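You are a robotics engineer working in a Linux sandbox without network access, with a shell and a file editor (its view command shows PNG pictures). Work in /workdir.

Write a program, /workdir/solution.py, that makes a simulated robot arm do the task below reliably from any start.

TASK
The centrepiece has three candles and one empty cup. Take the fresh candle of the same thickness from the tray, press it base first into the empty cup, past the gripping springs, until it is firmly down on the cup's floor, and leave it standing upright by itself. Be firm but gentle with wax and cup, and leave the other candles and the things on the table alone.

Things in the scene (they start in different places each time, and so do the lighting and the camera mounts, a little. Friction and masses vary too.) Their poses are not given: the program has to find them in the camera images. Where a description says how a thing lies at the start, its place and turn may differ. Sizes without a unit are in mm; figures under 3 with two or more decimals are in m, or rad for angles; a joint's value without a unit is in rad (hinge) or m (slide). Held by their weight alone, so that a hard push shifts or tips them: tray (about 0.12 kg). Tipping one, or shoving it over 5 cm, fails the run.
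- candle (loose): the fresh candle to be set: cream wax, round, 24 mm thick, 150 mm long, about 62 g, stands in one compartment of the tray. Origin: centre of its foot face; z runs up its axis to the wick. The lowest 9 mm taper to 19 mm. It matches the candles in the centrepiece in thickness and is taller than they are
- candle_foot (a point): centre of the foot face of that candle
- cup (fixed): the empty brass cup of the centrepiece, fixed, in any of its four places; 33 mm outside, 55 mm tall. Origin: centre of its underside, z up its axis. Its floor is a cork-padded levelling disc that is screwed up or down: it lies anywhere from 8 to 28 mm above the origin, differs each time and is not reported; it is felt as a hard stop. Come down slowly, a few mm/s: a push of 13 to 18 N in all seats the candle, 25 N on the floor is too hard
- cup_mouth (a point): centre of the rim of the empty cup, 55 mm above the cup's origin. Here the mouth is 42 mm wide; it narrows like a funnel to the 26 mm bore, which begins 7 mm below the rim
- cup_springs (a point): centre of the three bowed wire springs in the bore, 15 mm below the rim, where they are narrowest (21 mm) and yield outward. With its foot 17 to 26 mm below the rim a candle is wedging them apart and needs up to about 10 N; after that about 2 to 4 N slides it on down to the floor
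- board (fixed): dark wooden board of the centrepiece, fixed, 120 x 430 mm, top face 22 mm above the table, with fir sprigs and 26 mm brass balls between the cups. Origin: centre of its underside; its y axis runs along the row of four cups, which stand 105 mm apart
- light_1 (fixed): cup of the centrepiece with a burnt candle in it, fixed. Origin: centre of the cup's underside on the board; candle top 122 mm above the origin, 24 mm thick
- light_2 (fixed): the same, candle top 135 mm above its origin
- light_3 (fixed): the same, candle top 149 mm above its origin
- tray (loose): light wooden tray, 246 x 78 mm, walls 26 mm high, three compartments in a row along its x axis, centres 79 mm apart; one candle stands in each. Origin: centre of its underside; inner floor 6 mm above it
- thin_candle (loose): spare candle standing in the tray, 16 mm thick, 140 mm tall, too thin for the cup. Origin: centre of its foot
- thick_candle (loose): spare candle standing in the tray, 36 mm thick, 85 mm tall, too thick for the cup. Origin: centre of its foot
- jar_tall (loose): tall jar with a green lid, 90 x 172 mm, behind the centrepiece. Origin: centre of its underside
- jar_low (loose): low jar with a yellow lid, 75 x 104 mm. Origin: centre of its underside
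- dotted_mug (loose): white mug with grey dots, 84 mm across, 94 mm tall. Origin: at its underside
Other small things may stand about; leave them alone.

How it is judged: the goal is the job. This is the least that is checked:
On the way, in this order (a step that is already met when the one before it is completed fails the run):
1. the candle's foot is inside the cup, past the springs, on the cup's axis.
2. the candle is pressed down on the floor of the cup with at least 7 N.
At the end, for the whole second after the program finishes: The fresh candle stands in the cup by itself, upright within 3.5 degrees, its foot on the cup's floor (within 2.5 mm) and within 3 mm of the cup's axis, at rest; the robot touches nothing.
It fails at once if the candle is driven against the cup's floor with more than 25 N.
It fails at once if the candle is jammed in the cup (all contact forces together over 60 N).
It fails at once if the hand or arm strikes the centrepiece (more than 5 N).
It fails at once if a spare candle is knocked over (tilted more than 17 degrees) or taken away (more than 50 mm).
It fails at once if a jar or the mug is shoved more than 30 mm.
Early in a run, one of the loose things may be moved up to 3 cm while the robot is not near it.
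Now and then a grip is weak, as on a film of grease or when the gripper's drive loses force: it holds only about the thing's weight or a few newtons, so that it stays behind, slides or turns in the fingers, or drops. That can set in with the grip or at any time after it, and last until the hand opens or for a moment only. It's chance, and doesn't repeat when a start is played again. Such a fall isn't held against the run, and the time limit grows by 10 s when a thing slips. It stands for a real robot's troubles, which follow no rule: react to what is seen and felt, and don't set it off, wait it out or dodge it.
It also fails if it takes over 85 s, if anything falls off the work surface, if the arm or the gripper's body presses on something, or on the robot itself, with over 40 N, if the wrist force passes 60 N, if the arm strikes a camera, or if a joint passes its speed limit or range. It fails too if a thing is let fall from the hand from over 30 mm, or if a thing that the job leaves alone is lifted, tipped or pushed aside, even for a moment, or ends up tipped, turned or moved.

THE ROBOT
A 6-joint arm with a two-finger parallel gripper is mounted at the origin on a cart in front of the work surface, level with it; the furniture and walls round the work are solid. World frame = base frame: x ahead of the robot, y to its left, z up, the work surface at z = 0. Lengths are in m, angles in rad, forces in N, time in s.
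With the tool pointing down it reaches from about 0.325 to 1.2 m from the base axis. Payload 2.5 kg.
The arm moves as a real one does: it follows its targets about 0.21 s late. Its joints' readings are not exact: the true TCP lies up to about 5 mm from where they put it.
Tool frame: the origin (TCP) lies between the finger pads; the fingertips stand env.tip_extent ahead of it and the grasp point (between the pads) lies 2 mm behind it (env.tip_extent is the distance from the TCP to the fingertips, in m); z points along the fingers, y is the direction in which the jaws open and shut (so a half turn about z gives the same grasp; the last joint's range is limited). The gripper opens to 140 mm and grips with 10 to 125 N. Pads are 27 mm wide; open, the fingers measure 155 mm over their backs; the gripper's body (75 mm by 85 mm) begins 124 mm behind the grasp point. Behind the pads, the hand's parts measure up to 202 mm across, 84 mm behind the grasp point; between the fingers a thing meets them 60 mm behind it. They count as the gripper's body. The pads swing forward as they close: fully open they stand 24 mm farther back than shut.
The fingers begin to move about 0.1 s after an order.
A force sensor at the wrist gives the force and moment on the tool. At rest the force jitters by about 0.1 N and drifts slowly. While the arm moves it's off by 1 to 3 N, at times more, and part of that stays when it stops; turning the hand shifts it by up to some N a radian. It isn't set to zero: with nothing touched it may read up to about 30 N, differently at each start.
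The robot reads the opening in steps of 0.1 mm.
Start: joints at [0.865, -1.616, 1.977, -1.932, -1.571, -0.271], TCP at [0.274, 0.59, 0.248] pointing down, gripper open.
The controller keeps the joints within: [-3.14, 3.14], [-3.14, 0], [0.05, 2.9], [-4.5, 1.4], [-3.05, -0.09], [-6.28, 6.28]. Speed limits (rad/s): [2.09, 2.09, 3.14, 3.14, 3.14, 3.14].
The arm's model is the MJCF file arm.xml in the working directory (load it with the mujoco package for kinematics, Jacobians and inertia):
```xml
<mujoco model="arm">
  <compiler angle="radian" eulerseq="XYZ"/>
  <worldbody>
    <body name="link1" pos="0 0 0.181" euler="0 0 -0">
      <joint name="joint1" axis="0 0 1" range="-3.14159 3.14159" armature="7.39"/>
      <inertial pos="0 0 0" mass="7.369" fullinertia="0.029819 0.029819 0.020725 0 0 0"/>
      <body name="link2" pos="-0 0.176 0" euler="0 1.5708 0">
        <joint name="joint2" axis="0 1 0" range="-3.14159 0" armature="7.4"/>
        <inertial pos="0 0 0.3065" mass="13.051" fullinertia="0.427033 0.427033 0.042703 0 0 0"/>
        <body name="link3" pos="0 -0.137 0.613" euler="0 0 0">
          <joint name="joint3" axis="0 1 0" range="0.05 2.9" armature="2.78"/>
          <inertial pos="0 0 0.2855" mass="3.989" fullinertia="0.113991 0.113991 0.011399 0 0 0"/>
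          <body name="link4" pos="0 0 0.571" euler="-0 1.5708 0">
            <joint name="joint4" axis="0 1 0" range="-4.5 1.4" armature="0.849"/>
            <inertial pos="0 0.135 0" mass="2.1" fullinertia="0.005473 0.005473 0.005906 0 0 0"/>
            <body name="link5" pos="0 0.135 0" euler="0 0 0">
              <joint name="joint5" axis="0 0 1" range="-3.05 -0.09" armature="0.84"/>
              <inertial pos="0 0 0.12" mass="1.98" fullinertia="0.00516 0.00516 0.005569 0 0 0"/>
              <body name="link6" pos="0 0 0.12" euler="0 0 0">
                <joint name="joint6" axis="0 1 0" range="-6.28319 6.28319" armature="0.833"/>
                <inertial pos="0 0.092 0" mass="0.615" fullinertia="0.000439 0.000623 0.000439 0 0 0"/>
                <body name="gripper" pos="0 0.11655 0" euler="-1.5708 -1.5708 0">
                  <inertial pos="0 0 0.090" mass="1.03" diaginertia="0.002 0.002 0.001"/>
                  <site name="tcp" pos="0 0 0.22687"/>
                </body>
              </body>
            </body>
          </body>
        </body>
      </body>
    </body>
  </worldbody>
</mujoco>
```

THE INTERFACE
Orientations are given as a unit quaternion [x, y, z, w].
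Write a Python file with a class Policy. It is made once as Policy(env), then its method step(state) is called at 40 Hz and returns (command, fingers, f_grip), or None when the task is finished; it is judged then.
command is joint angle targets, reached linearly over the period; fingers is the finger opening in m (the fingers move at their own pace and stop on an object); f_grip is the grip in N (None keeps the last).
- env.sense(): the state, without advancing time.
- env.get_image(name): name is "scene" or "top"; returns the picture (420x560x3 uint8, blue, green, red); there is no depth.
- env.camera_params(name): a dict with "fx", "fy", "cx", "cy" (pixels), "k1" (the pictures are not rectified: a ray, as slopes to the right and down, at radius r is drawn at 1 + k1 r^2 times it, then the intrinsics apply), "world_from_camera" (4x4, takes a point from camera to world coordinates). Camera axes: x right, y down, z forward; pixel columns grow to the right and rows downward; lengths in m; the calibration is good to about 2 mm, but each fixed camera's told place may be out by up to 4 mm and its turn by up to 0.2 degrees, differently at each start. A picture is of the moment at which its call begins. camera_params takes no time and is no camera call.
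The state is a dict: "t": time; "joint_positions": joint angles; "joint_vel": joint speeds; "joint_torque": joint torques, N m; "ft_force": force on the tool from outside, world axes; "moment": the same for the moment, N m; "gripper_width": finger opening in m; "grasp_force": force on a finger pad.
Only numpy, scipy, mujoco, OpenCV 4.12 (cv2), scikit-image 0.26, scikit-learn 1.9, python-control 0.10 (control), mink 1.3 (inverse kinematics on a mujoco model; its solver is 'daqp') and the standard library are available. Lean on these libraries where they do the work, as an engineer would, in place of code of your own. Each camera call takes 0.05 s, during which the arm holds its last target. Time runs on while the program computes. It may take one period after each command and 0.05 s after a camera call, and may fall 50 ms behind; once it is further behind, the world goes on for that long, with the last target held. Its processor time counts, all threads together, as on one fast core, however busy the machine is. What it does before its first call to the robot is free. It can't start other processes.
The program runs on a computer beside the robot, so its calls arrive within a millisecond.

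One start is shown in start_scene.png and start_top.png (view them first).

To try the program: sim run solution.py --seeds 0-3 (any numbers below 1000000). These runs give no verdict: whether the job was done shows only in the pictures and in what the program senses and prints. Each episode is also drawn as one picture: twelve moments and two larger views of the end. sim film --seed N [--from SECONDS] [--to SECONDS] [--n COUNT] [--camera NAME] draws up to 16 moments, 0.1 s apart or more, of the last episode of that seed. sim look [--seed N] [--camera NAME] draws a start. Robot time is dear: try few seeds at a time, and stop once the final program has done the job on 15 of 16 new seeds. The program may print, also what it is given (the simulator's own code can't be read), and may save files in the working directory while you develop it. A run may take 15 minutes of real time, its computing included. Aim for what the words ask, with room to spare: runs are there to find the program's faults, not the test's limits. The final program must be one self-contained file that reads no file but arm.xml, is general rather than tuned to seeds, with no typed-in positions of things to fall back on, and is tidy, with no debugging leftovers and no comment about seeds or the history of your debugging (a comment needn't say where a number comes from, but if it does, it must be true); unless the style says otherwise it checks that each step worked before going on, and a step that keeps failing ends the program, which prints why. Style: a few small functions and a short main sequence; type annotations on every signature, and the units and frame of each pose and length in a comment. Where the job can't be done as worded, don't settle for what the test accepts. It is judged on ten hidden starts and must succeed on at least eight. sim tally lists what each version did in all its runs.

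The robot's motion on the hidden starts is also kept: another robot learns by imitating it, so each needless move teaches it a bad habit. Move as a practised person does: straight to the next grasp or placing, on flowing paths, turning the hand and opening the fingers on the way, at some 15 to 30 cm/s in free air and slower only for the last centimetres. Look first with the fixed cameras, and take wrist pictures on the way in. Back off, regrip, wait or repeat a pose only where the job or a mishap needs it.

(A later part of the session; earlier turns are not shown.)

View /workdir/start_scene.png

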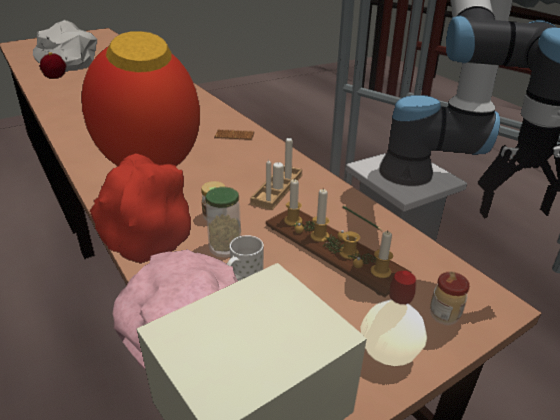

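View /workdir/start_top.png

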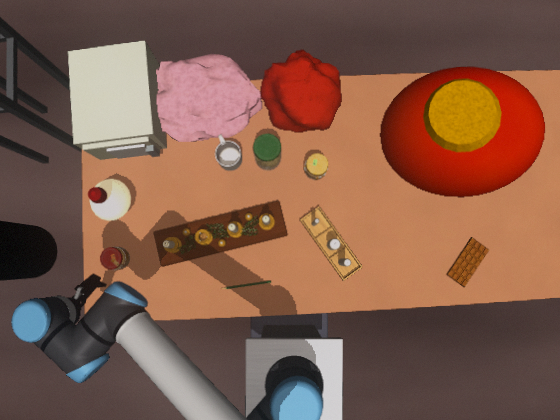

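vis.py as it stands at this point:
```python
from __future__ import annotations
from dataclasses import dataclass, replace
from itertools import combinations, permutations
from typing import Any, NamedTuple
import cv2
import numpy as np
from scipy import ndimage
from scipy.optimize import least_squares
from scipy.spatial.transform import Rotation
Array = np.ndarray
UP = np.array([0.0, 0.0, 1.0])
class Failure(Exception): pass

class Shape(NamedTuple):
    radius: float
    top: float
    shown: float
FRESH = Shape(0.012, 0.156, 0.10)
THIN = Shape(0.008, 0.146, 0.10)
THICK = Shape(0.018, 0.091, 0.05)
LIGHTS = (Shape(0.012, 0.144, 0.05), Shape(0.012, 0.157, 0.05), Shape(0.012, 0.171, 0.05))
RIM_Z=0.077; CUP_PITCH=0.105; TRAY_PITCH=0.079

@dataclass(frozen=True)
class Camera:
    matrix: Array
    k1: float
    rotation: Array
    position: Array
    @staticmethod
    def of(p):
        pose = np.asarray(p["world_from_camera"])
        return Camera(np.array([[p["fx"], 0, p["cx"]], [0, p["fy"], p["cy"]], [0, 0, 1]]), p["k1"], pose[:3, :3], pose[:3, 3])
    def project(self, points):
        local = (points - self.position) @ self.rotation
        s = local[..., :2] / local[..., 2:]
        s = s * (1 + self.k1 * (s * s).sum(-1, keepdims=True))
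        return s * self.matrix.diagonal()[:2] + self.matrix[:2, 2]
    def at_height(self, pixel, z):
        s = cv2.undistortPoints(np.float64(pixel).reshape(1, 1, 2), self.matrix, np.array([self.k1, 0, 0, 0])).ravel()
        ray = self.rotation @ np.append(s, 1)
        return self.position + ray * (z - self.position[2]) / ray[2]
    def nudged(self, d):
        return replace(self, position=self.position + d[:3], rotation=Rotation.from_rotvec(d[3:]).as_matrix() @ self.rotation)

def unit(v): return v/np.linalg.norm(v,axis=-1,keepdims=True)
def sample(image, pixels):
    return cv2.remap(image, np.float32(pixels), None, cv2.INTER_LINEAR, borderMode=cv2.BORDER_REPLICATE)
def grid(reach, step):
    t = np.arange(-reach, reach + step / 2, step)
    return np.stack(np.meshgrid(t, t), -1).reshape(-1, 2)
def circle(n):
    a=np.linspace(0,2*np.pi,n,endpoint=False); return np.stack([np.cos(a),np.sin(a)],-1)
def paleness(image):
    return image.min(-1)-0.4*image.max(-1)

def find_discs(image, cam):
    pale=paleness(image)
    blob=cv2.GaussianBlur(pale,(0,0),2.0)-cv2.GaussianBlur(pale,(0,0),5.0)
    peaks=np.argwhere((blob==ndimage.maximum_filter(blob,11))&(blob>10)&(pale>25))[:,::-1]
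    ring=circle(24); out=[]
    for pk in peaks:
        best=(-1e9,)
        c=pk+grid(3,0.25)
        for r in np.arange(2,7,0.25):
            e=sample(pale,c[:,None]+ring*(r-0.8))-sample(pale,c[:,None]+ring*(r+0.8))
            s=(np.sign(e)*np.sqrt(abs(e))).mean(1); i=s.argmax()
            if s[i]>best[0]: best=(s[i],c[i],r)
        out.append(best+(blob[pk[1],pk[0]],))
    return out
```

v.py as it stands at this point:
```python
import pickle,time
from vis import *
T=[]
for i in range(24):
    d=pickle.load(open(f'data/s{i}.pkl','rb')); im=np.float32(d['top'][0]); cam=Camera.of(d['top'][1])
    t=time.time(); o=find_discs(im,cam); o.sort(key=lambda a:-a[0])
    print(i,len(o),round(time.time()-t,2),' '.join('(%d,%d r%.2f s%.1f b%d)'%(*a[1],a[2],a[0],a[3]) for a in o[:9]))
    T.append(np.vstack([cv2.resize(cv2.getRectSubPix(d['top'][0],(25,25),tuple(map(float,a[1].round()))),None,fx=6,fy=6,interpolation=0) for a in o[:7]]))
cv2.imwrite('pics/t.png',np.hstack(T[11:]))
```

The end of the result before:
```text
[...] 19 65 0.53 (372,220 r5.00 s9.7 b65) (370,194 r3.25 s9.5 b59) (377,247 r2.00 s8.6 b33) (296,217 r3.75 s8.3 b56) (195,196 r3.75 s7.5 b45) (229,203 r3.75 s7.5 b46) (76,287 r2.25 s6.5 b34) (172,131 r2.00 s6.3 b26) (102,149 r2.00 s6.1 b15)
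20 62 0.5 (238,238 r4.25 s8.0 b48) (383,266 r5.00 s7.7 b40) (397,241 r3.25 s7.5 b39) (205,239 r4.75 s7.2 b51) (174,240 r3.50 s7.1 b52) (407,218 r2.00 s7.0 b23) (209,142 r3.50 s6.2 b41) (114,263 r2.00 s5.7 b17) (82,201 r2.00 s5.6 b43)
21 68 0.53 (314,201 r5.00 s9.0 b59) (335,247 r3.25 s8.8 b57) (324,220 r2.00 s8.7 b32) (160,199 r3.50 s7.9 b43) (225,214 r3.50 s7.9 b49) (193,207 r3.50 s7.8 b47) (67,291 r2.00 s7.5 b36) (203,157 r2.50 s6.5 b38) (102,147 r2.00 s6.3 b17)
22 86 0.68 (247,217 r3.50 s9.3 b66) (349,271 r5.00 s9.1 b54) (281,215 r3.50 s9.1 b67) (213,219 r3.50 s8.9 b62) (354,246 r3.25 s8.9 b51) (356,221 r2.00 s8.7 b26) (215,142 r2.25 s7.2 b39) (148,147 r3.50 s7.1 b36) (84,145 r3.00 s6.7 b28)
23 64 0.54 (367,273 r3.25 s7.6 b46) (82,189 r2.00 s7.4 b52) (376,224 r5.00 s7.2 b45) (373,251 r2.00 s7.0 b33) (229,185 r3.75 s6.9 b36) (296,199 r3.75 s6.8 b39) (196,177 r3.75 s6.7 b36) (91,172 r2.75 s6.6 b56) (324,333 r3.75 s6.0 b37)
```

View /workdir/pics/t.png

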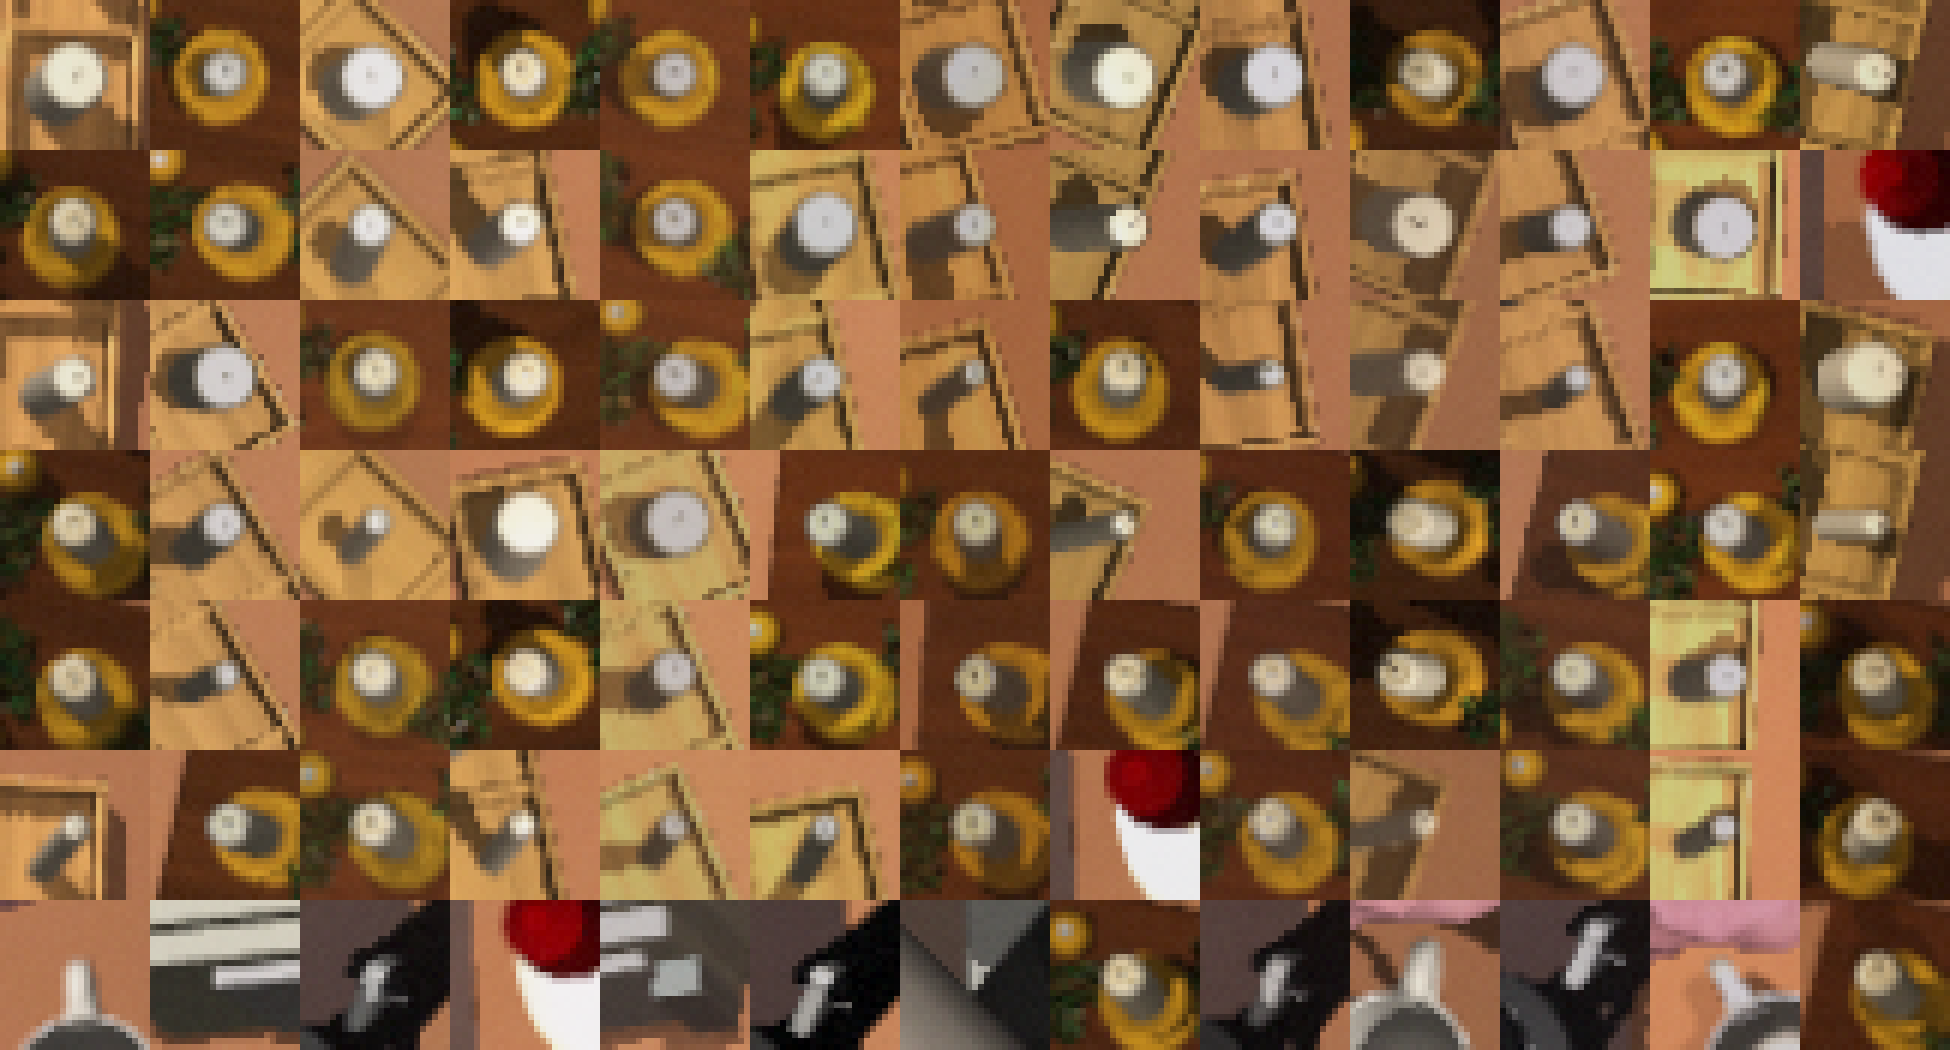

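```bash
cd /workdir; python3 - <<'E'
s=open('vis.py').read()
s=s[:s.index('def find_discs')]+'''
def edge_scores(pale, points, normals, shifts):
    at = points + shifts[:, None]
    step = sample(pale, at - 0.8 * normals) - sample(pale, at + 0.8 * normals)
    return (np.sign(step) * np.sqrt(abs(step))).mean(1)

def best_shift(pale, points, normals, reach):
    shift = np.zeros(2)
    for shifts in (grid(reach, 1.0), grid(0.8, 0.16)):
        scores = edge_scores(pale, points, normals, shift + shifts)
        shift = shift + shifts[scores.argmax()]
    return shift, float(scores.max())

def outline(cam, end, axis, radius, length, bevel=(0.002,0.002)):
    from scipy.linalg import null_space
    ring = circle(48) @ null_space(axis[None]).T
    face, near, far = (cam.project(end + axis * d + ring * r) for d, r in ((0, radius - bevel[0]), (bevel[1], radius), (length, radius)))
    out = unit(face.mean(0) - far.mean(0)); side = np.array([-out[1], out[0]])
    a = np.linspace(-1.0, 1.0, 11)[:, None]
    normals = [np.cos(a) * out + np.sin(a) * side]
    cap = np.vstack([face, near])
    points = [cap[(normals[0] @ cap.T).argmax(1)]]
    for n in (side, -side):
        points.append(np.linspace(near[(near @ n).argmax()], far[(far @ n).argmax()], 10))
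        normals.append(np.tile(n, (10, 1)))
    return np.vstack(points), np.vstack(normals)

def top_face(pale, cam, top, shape, reach=3):
    ring = np.pad(circle(24), ((0, 0), (0, 1)))
    points = cam.project(top + ring * (shape.radius - 0.002))
    shift, score = best_shift(pale, points, unit(points - points.mean(0)), reach)
    return cam.at_height(cam.project(top) + shift, top[2]), score

def find_tops(pale, cam):
    blob=cv2.GaussianBlur(pale,(0,0),2.0)-cv2.GaussianBlur(pale,(0,0),5.0)
    peaks=np.argwhere((blob==ndimage.maximum_filter(blob,11))&(blob>8)&(pale>20))[:,::-1]
    out=[]
    for pk in peaks:
        fits={s:top_face(pale,cam,cam.at_height(pk,s.top),s) for s in (THIN,FRESH,THICK)}
        out.append(fits)
    out.sort(key=lambda f:-max(v[1] for v in f.values()))
    return out[:16]

def find_tray(tops):
    best=(0,None)
    for trio in permutations(tops,3):
        fits=[t[s] for t,s in zip(trio,(FRESH,THIN,THICK))]
        score=sum(f[1] for f in fits)
        if score<=best[0]: continue
        p=np.array([f[0] for f in fits])
        d=np.sort(np.linalg.norm((p-np.roll(p,1,0))[:,:2],axis=1))
        if abs(d-TRAY_PITCH*np.array([1,1,2])).max()<0.04: best=(score,p)
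    return best

def brass(image,cam,xy):
    ring=np.pad(circle(24),((0,0),(0,1)))*0.018
    b,g,r=sample(image,cam.project(np.append(xy,RIM_Z)+ring)[None])[0].T
    return np.mean((b<0.4*g)&(g>0.58*r)&(g<0.9*r))

def find_board(image,cam,tops):
    best=(0,)
    for trio in combinations([t[FRESH] for t in tops],3):
        p=np.array([f[0] for f in trio]); 
        d=np.sort(np.linalg.norm((p-np.roll(p,1,0))[:,:2],axis=1))
        if d[2]>3.2*CUP_PITCH or d[0]<0.85*CUP_PITCH or d[0]+d[1]-d[2]>0.002: continue
        along=unit(p[1]-p[0]); p=p[np.argsort(p@along)]
        k=(p-p[0])@along/CUP_PITCH; slots=k.round()
        if abs(k-slots).max()>0.12: continue
        for e in set(range(int(slots[2])-3,4))-set(slots):
            score=sum(f[1] for f in trio)*np.mean([brass(image,cam,(p[0]+along*CUP_PITCH*j)[:2]) for j in (*slots,e,e)])
            if score>best[0]: best=(score,p,slots-e,best[0])
    return best

def survey(d):
    im={n:np.float32(d[n][0]) for n in('top','scene')}; pale={n:paleness(im[n]) for n in im}
    top,scene=Camera.of(d['top'][1]),Camera.of(d['scene'][1])
    tops=find_tops(pale['top'],top)
    st,tray=find_tray(tops); sb,lights,slots,sec=find_board(im['top'],top,tops)
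    shapes=[FRESH,THIN,THICK,*[LIGHTS[1]]*3]; P=np.vstack([tray,lights])
    pt=[];ps=[];sc=[];dd=[]
    for p,s in zip(P,shapes):
        sh,c=best_shift(pale['top'],*outline(top,p,-UP,s.radius,0.03),2); pt.append(top.project(p)+sh); dd.append(sh)
        sh,c=best_shift(pale['scene'],*outline(scene,p,-UP,s.radius,s.shown),8); ps.append(scene.project(p)+sh); sc.append(c)
    pt=np.array(pt);ps=np.array(ps)
    along=unit(lights[2]-lights[0])
    def model(x,h):
        row=x[12:14]+CUP_PITCH*slots[:,None]*[np.cos(x[14]),np.sin(x[14])]
        return top.nudged(x[:6]),scene.nudged(x[6:12]),np.c_[np.vstack([x[15:].reshape(3,2),row]),[*tray[:,2],*h]]
    sig=np.tile(np.repeat([0.002,0.0015],3),2)
    def res(x,h):
        a,b,p=model(x,h)
        e=np.r_[(a.project(p)-pt).ravel(),(b.project(p)-ps).ravel()]/0.3
        return np.r_[e/(1+(e/2)**2)**0.35,x[:12]/sig]
    x0=np.r_[np.zeros(12),(lights[0]-along*slots[0]*CUP_PITCH)[:2],np.arctan2(along[1],along[0]),tray[:,:2].ravel()]
    fits=sorted([(least_squares(res,x0,args=(h,),method='lm',ftol=1e-3),h) for h in permutations([l.top for l in LIGHTS])],key=lambda f:f[0].cost)
    f,h=fits[0]; a,b,p=model(f.x,h)
    return dict(st=st,sb=sb,slots=slots,h=h,cost=(f.cost,fits[1][0].cost),x=f.x,x0=x0,p=p,top=a,scene=b,shapes=shapes,sc=sc,et=a.project(p)-pt,es=b.project(p)-ps,dd=np.array(dd),raw=ps-scene.project(P))
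'''
open('vis.py','w').write(s)
E
cat > v.py <<'E'
import pickle,time
from vis import *
np.set_printoptions(precision=1,suppress=True,linewidth=200)
T=[];R=[]
for i in range(24):
    d=pickle.load(open(f'data/s{i}.pkl','rb'))
    t=time.process_time(); r=survey(d);R.append(r)
    print(i,'%.2fs tray %.1f board %.1f'%(time.process_time()-t,r['st'],r['sb']),r['slots'],r['h'],np.array(r['cost']),'cup',r['x'][12:14]*1e3,'cand',r['p'][0,:2]*1e3,(r['x']-r['x0'])[15:17]*1e3,'res %.1f %.1f'%(abs(r['et']).max(),abs(r['es']).max()),np.array(r['sc']))
    im=cv2.resize(d['scene'][0],None,fx=3,fy=3,interpolation=2)
    for p,s in zip(r['p'],r['shapes']):
        for q in outline(r['scene'],p,-UP,s.radius,s.shown)[0]: im[int(q[1]*3+1.5),int(q[0]*3+1.5)]=(255,0,0)
    for q in r['scene'].project(np.r_[r['x'][12:14],RIM_Z]+np.pad(circle(60),((0,0),(0,1)))*.022): im[int(q[1]*3+1.5),int(q[0]*3+1.5)]=(255,0,0)
    T.append(im[330:900,570:1230])
for k in('et','es','dd','raw'):
    a=np.array([r[k] for r in R]);print(k,np.round(a.mean(0).ravel(),2).tolist(),np.round(a.std(0).ravel(),2).tolist())
cv2.imwrite('pics/t.png',np.vstack([np.hstack([T[i] for i in r]) for r in((2,10,11),(20,23,14))]))
E
OMP_NUM_THREADS=1 python3 v.py
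```

View /workdir/pics/t.png

```text
0 0.20s tray 25.9 board 18.6 [-1.  1.  2.] (0.171, 0.144, 0.157) [ 2.6 17. ] cup [522.  333.6] cand [ 469.1 -162.1] [-4.8  2.7] res 0.1 0.2 [5.3 5.7 5.7 4.9 5.3 5. ]
1 0.18s tray 25.6 board 20.7 [-3. -2. -1.] (0.144, 0.171, 0.157) [ 5.  17.8] cup [428.9 265.8] cand [ 336.4 -296.5] [4.7 0. ] res 0.2 0.3 [5.2 5.7 5.5 5.2 4.9 4.8]
2 0.20s tray 26.7 board 21.9 [1. 2. 3.] (0.144, 0.157, 0.171) [ 4.6 18.7] cup [457.7  22.5] cand [ 391.3 -179.3] [-0.3  5. ] res 0.1 0.3 [6.2 6.5 6.5 6.  5.8 5.3]
3 0.15s tray 27.9 board 20.7 [1. 2. 3.] (0.144, 0.157, 0.171) [ 2.8 18.9] cup [417.2  69.4] cand [ 392.3 -224.7] [2.3 3.5] res 0.2 0.2 [4.8 5.1 4.9 4.  4.1 5.1]
4 0.20s tray 26.1 board 21.7 [-1.  1.  2.] (0.144, 0.157, 0.171) [ 4.7 19.2] cup [609.9  86.2] cand [ 670.3 -204. ] [ 4.3 -0.5] res 0.3 0.4 [4.7 4.6 4.8 4.7 5.3 5. ]
5 0.21s tray 26.1 board 24.8 [-2. -1.  1.] (0.171, 0.157, 0.144) [ 4.  18.6] cup [482.3 325.4] cand [ 627.7 -212.8] [4.4 0.6] res 0.2 0.3 [3.7 4.5 4.5 3.  3.2 3.7]
6 0.18s tray 22.6 board 14.6 [-3. -2. -1.] (0.171, 0.144, 0.157) [ 4. 18.] cup [557.   91.9] cand [ 568.7 -236.8] [1.6 1.6] res 0.2 0.4 [5.9 5.6 5.7 4.7 5.2 5.1]
7 0.18s tray 25.6 board 20.8 [-3. -2. -1.] (0.171, 0.157, 0.144) [ 2.5 18.7] cup [579.3 422.8] cand [ 422.3 -273.8] [-1.9  2.6] res 0.3 0.2 [3.9 4.4 4.3 3.2 3.9 4. ]
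8 0.20s tray 26.5 board 15.7 [-3. -2. -1.] (0.171, 0.144, 0.157) [ 4.3 19.6] cup [542.5 124. ] cand [ 527.1 -212.6] [2.9 2.2] res 0.3 0.3 [5.7 5.1 5.5 4.9 4.4 4.5]
9 0.21s tray 26.0 board 23.5 [-2. -1.  1.] (0.144, 0.157, 0.171) [ 3.2 16.8] cup [469.  281.8] cand [ 507.  -243.9] [-3.   2.7] res 0.2 0.3 [6.2 5.4 4.9 4.7 4.7 4.7]
10 0.16s tray 26.7 board 18.4 [-3. -2. -1.] (0.171, 0.144, 0.157) [ 3.7 18. ] cup [632.5 344.7] cand [ 575.8 -129.8] [0.4 2.2] res 0.3 0.5 [5.3 5.3 3.7 4.9 5.4 5.2]
11 0.17s tray 24.6 board 18.9 [1. 2. 3.] (0.144, 0.171, 0.157) [13.  21.5] cup [577.1 341.8] cand [ 495.9 -153.6] [2.6 1.8] res 0.3 2.6 [6.3 6.8 6.2 6.4 6.3 6.2]
12 0.16s tray 26.7 board 23.8 [-1.  1.  2.] (0.157, 0.144, 0.171) [ 2.  15.9] cup [439.1 111.1] cand [ 563.2 -145.2] [0.9 0.8] res 0.2 0.2 [4.1 4.1 4.6 3.7 4.1 3.8]
13 0.19s tray 27.3 board 20.0 [1. 2. 3.] (0.171, 0.157, 0.144) [21.9 34.9] cup [529.2 321.4] cand [657.  -80.6] [-3.   2.2] res 0.1 10.4 [4.5 4.4 4.5 4.3 4.3 4.2]
14 0.19s tray 26.6 board 23.1 [1. 2. 3.] (0.157, 0.144, 0.171) [ 3.  15.5] cup [401.6 272.1] cand [ 532.1 -152.3] [2.9 0.4] res 0.3 0.2 [4.7 4.4 4.6 4.3 4.4 4.4]
15 0.18s tray 24.3 board 25.4 [-3. -2. -1.] (0.157, 0.144, 0.171) [ 2.3 15.4] cup [492.1 314.2] cand [ 500.8 -123.9] [0.3 2.1] res 0.3 0.2 [4.5 4.5 5.  4.5 4.8 4.3]
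16 0.18s tray 26.6 board 23.1 [-1.  1.  2.] (0.171, 0.144, 0.157) [ 5.8 22.5] cup [505.7 159.9] cand [ 530.4 -148.4] [1.1 4.7] res 0.2 0.2 [4.8 4.9 5.5 4.4 4.7 4.3]
17 0.17s tray 25.8 board 18.9 [-1.  1.  2.] (0.171, 0.157, 0.144) [ 3.6 19.4] cup [534.  193.9] cand [ 512.3 -244.4] [ 4.7 -0.2] res 0.3 0.4 [6.2 5.7 5.7 5.2 5.  5.2]
18 0.16s tray 25.8 board 18.2 [-1.  1.  2.] (0.144, 0.171, 0.157) [ 2.8 17.3] cup [558.8 122.3] cand [ 401.1 -368.3] [0.4 1.2] res 0.3 0.4 [5.2 5.7 5.8 4.7 4.9 5.2]
19 0.16s tray 27.8 board 18.5 [-1.  1.  2.] (0.144, 0.157, 0.171) [ 3.6 16.1] cup [544.8  85.3] cand [ 585.7 -247.6] [ 0.4 -1. ] res 0.3 0.3 [5.4 5.1 5.2 4.8 4.9 4.8]
20 0.20s tray 22.2 board 8.8 [-3. -2. -1.] (0.144, 0.171, 0.157) [ 9.6 21.9] cup [457.8  43.4] cand [ 433.9 -338.3] [-0.3  3.5] res 2.3 0.3 [5.3 5.4 5.6 4.7 4.8 4.6]
21 0.15s tray 26.5 board 17.4 [-3. -2. -1.] (0.157, 0.144, 0.171) [ 1.2 18.4] cup [521.5  85.9] cand [ 451.7 -147.8] [-0.2 -1.5] res 0.1 0.1 [4.4 4.3 4.5 5.  5.3 4.5]
22 0.21s tray 26.7 board 24.5 [1. 2. 3.] (0.171, 0.144, 0.157) [ 3.5 17.1] cup [517.4 347.8] cand [ 448.2 -188.9] [-1.6  3.9] res 0.2 0.5 [4.7 4.4 4.9 4.2 4.1 4.6]
23 0.19s tray 21.8 board 13.5 [-2. -1.  1.] (0.157, 0.144, 0.171) [ 8.8 17.8] cup [586.3  71.5] cand [ 346.1 -253. ] [-0.5  3.9] res 0.2 2.7 [6.5 7.  6.3 6.2 6.4 5.4]
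et [0.03, -0.03, -0.03, 0.04, 0.08, -0.0, -0.05, -0.01, -0.14, -0.03, -0.08, -0.0] [0.05, 0.06, 0.05, 0.07, 0.06, 0.07, 0.5, 0.09, 0.26, 0.07, 0.14, 0.09]
es [0.04, 0.06, 0.37, -0.3, 0.04, 0.19, 0.02, -0.3, -0.02, -0.13, -0.02, -0.16] [0.07, 0.13, 2.09, 1.37, 0.09, 0.13, 0.07, 0.72, 0.1, 0.26, 0.07, 0.34]
dd [-0.21, 0.09, -0.01, -0.03, -0.31, 0.09, -0.0, 0.2, 0.06, 0.15, 0.05, 0.12] [0.13, 0.12, 0.16, 0.18, 0.15, 0.17, 0.51, 0.22, 0.62, 0.27, 0.49, 0.28]
raw [-0.03, 0.66, -0.47, 0.98, 0.04, 0.56, 0.26, 0.29, 0.1, 2.01, 0.23, -0.56] [1.59, 1.02, 2.21, 1.6, 1.52, 0.99, 1.97, 4.78, 1.67, 3.44, 1.63, 3.89]
```

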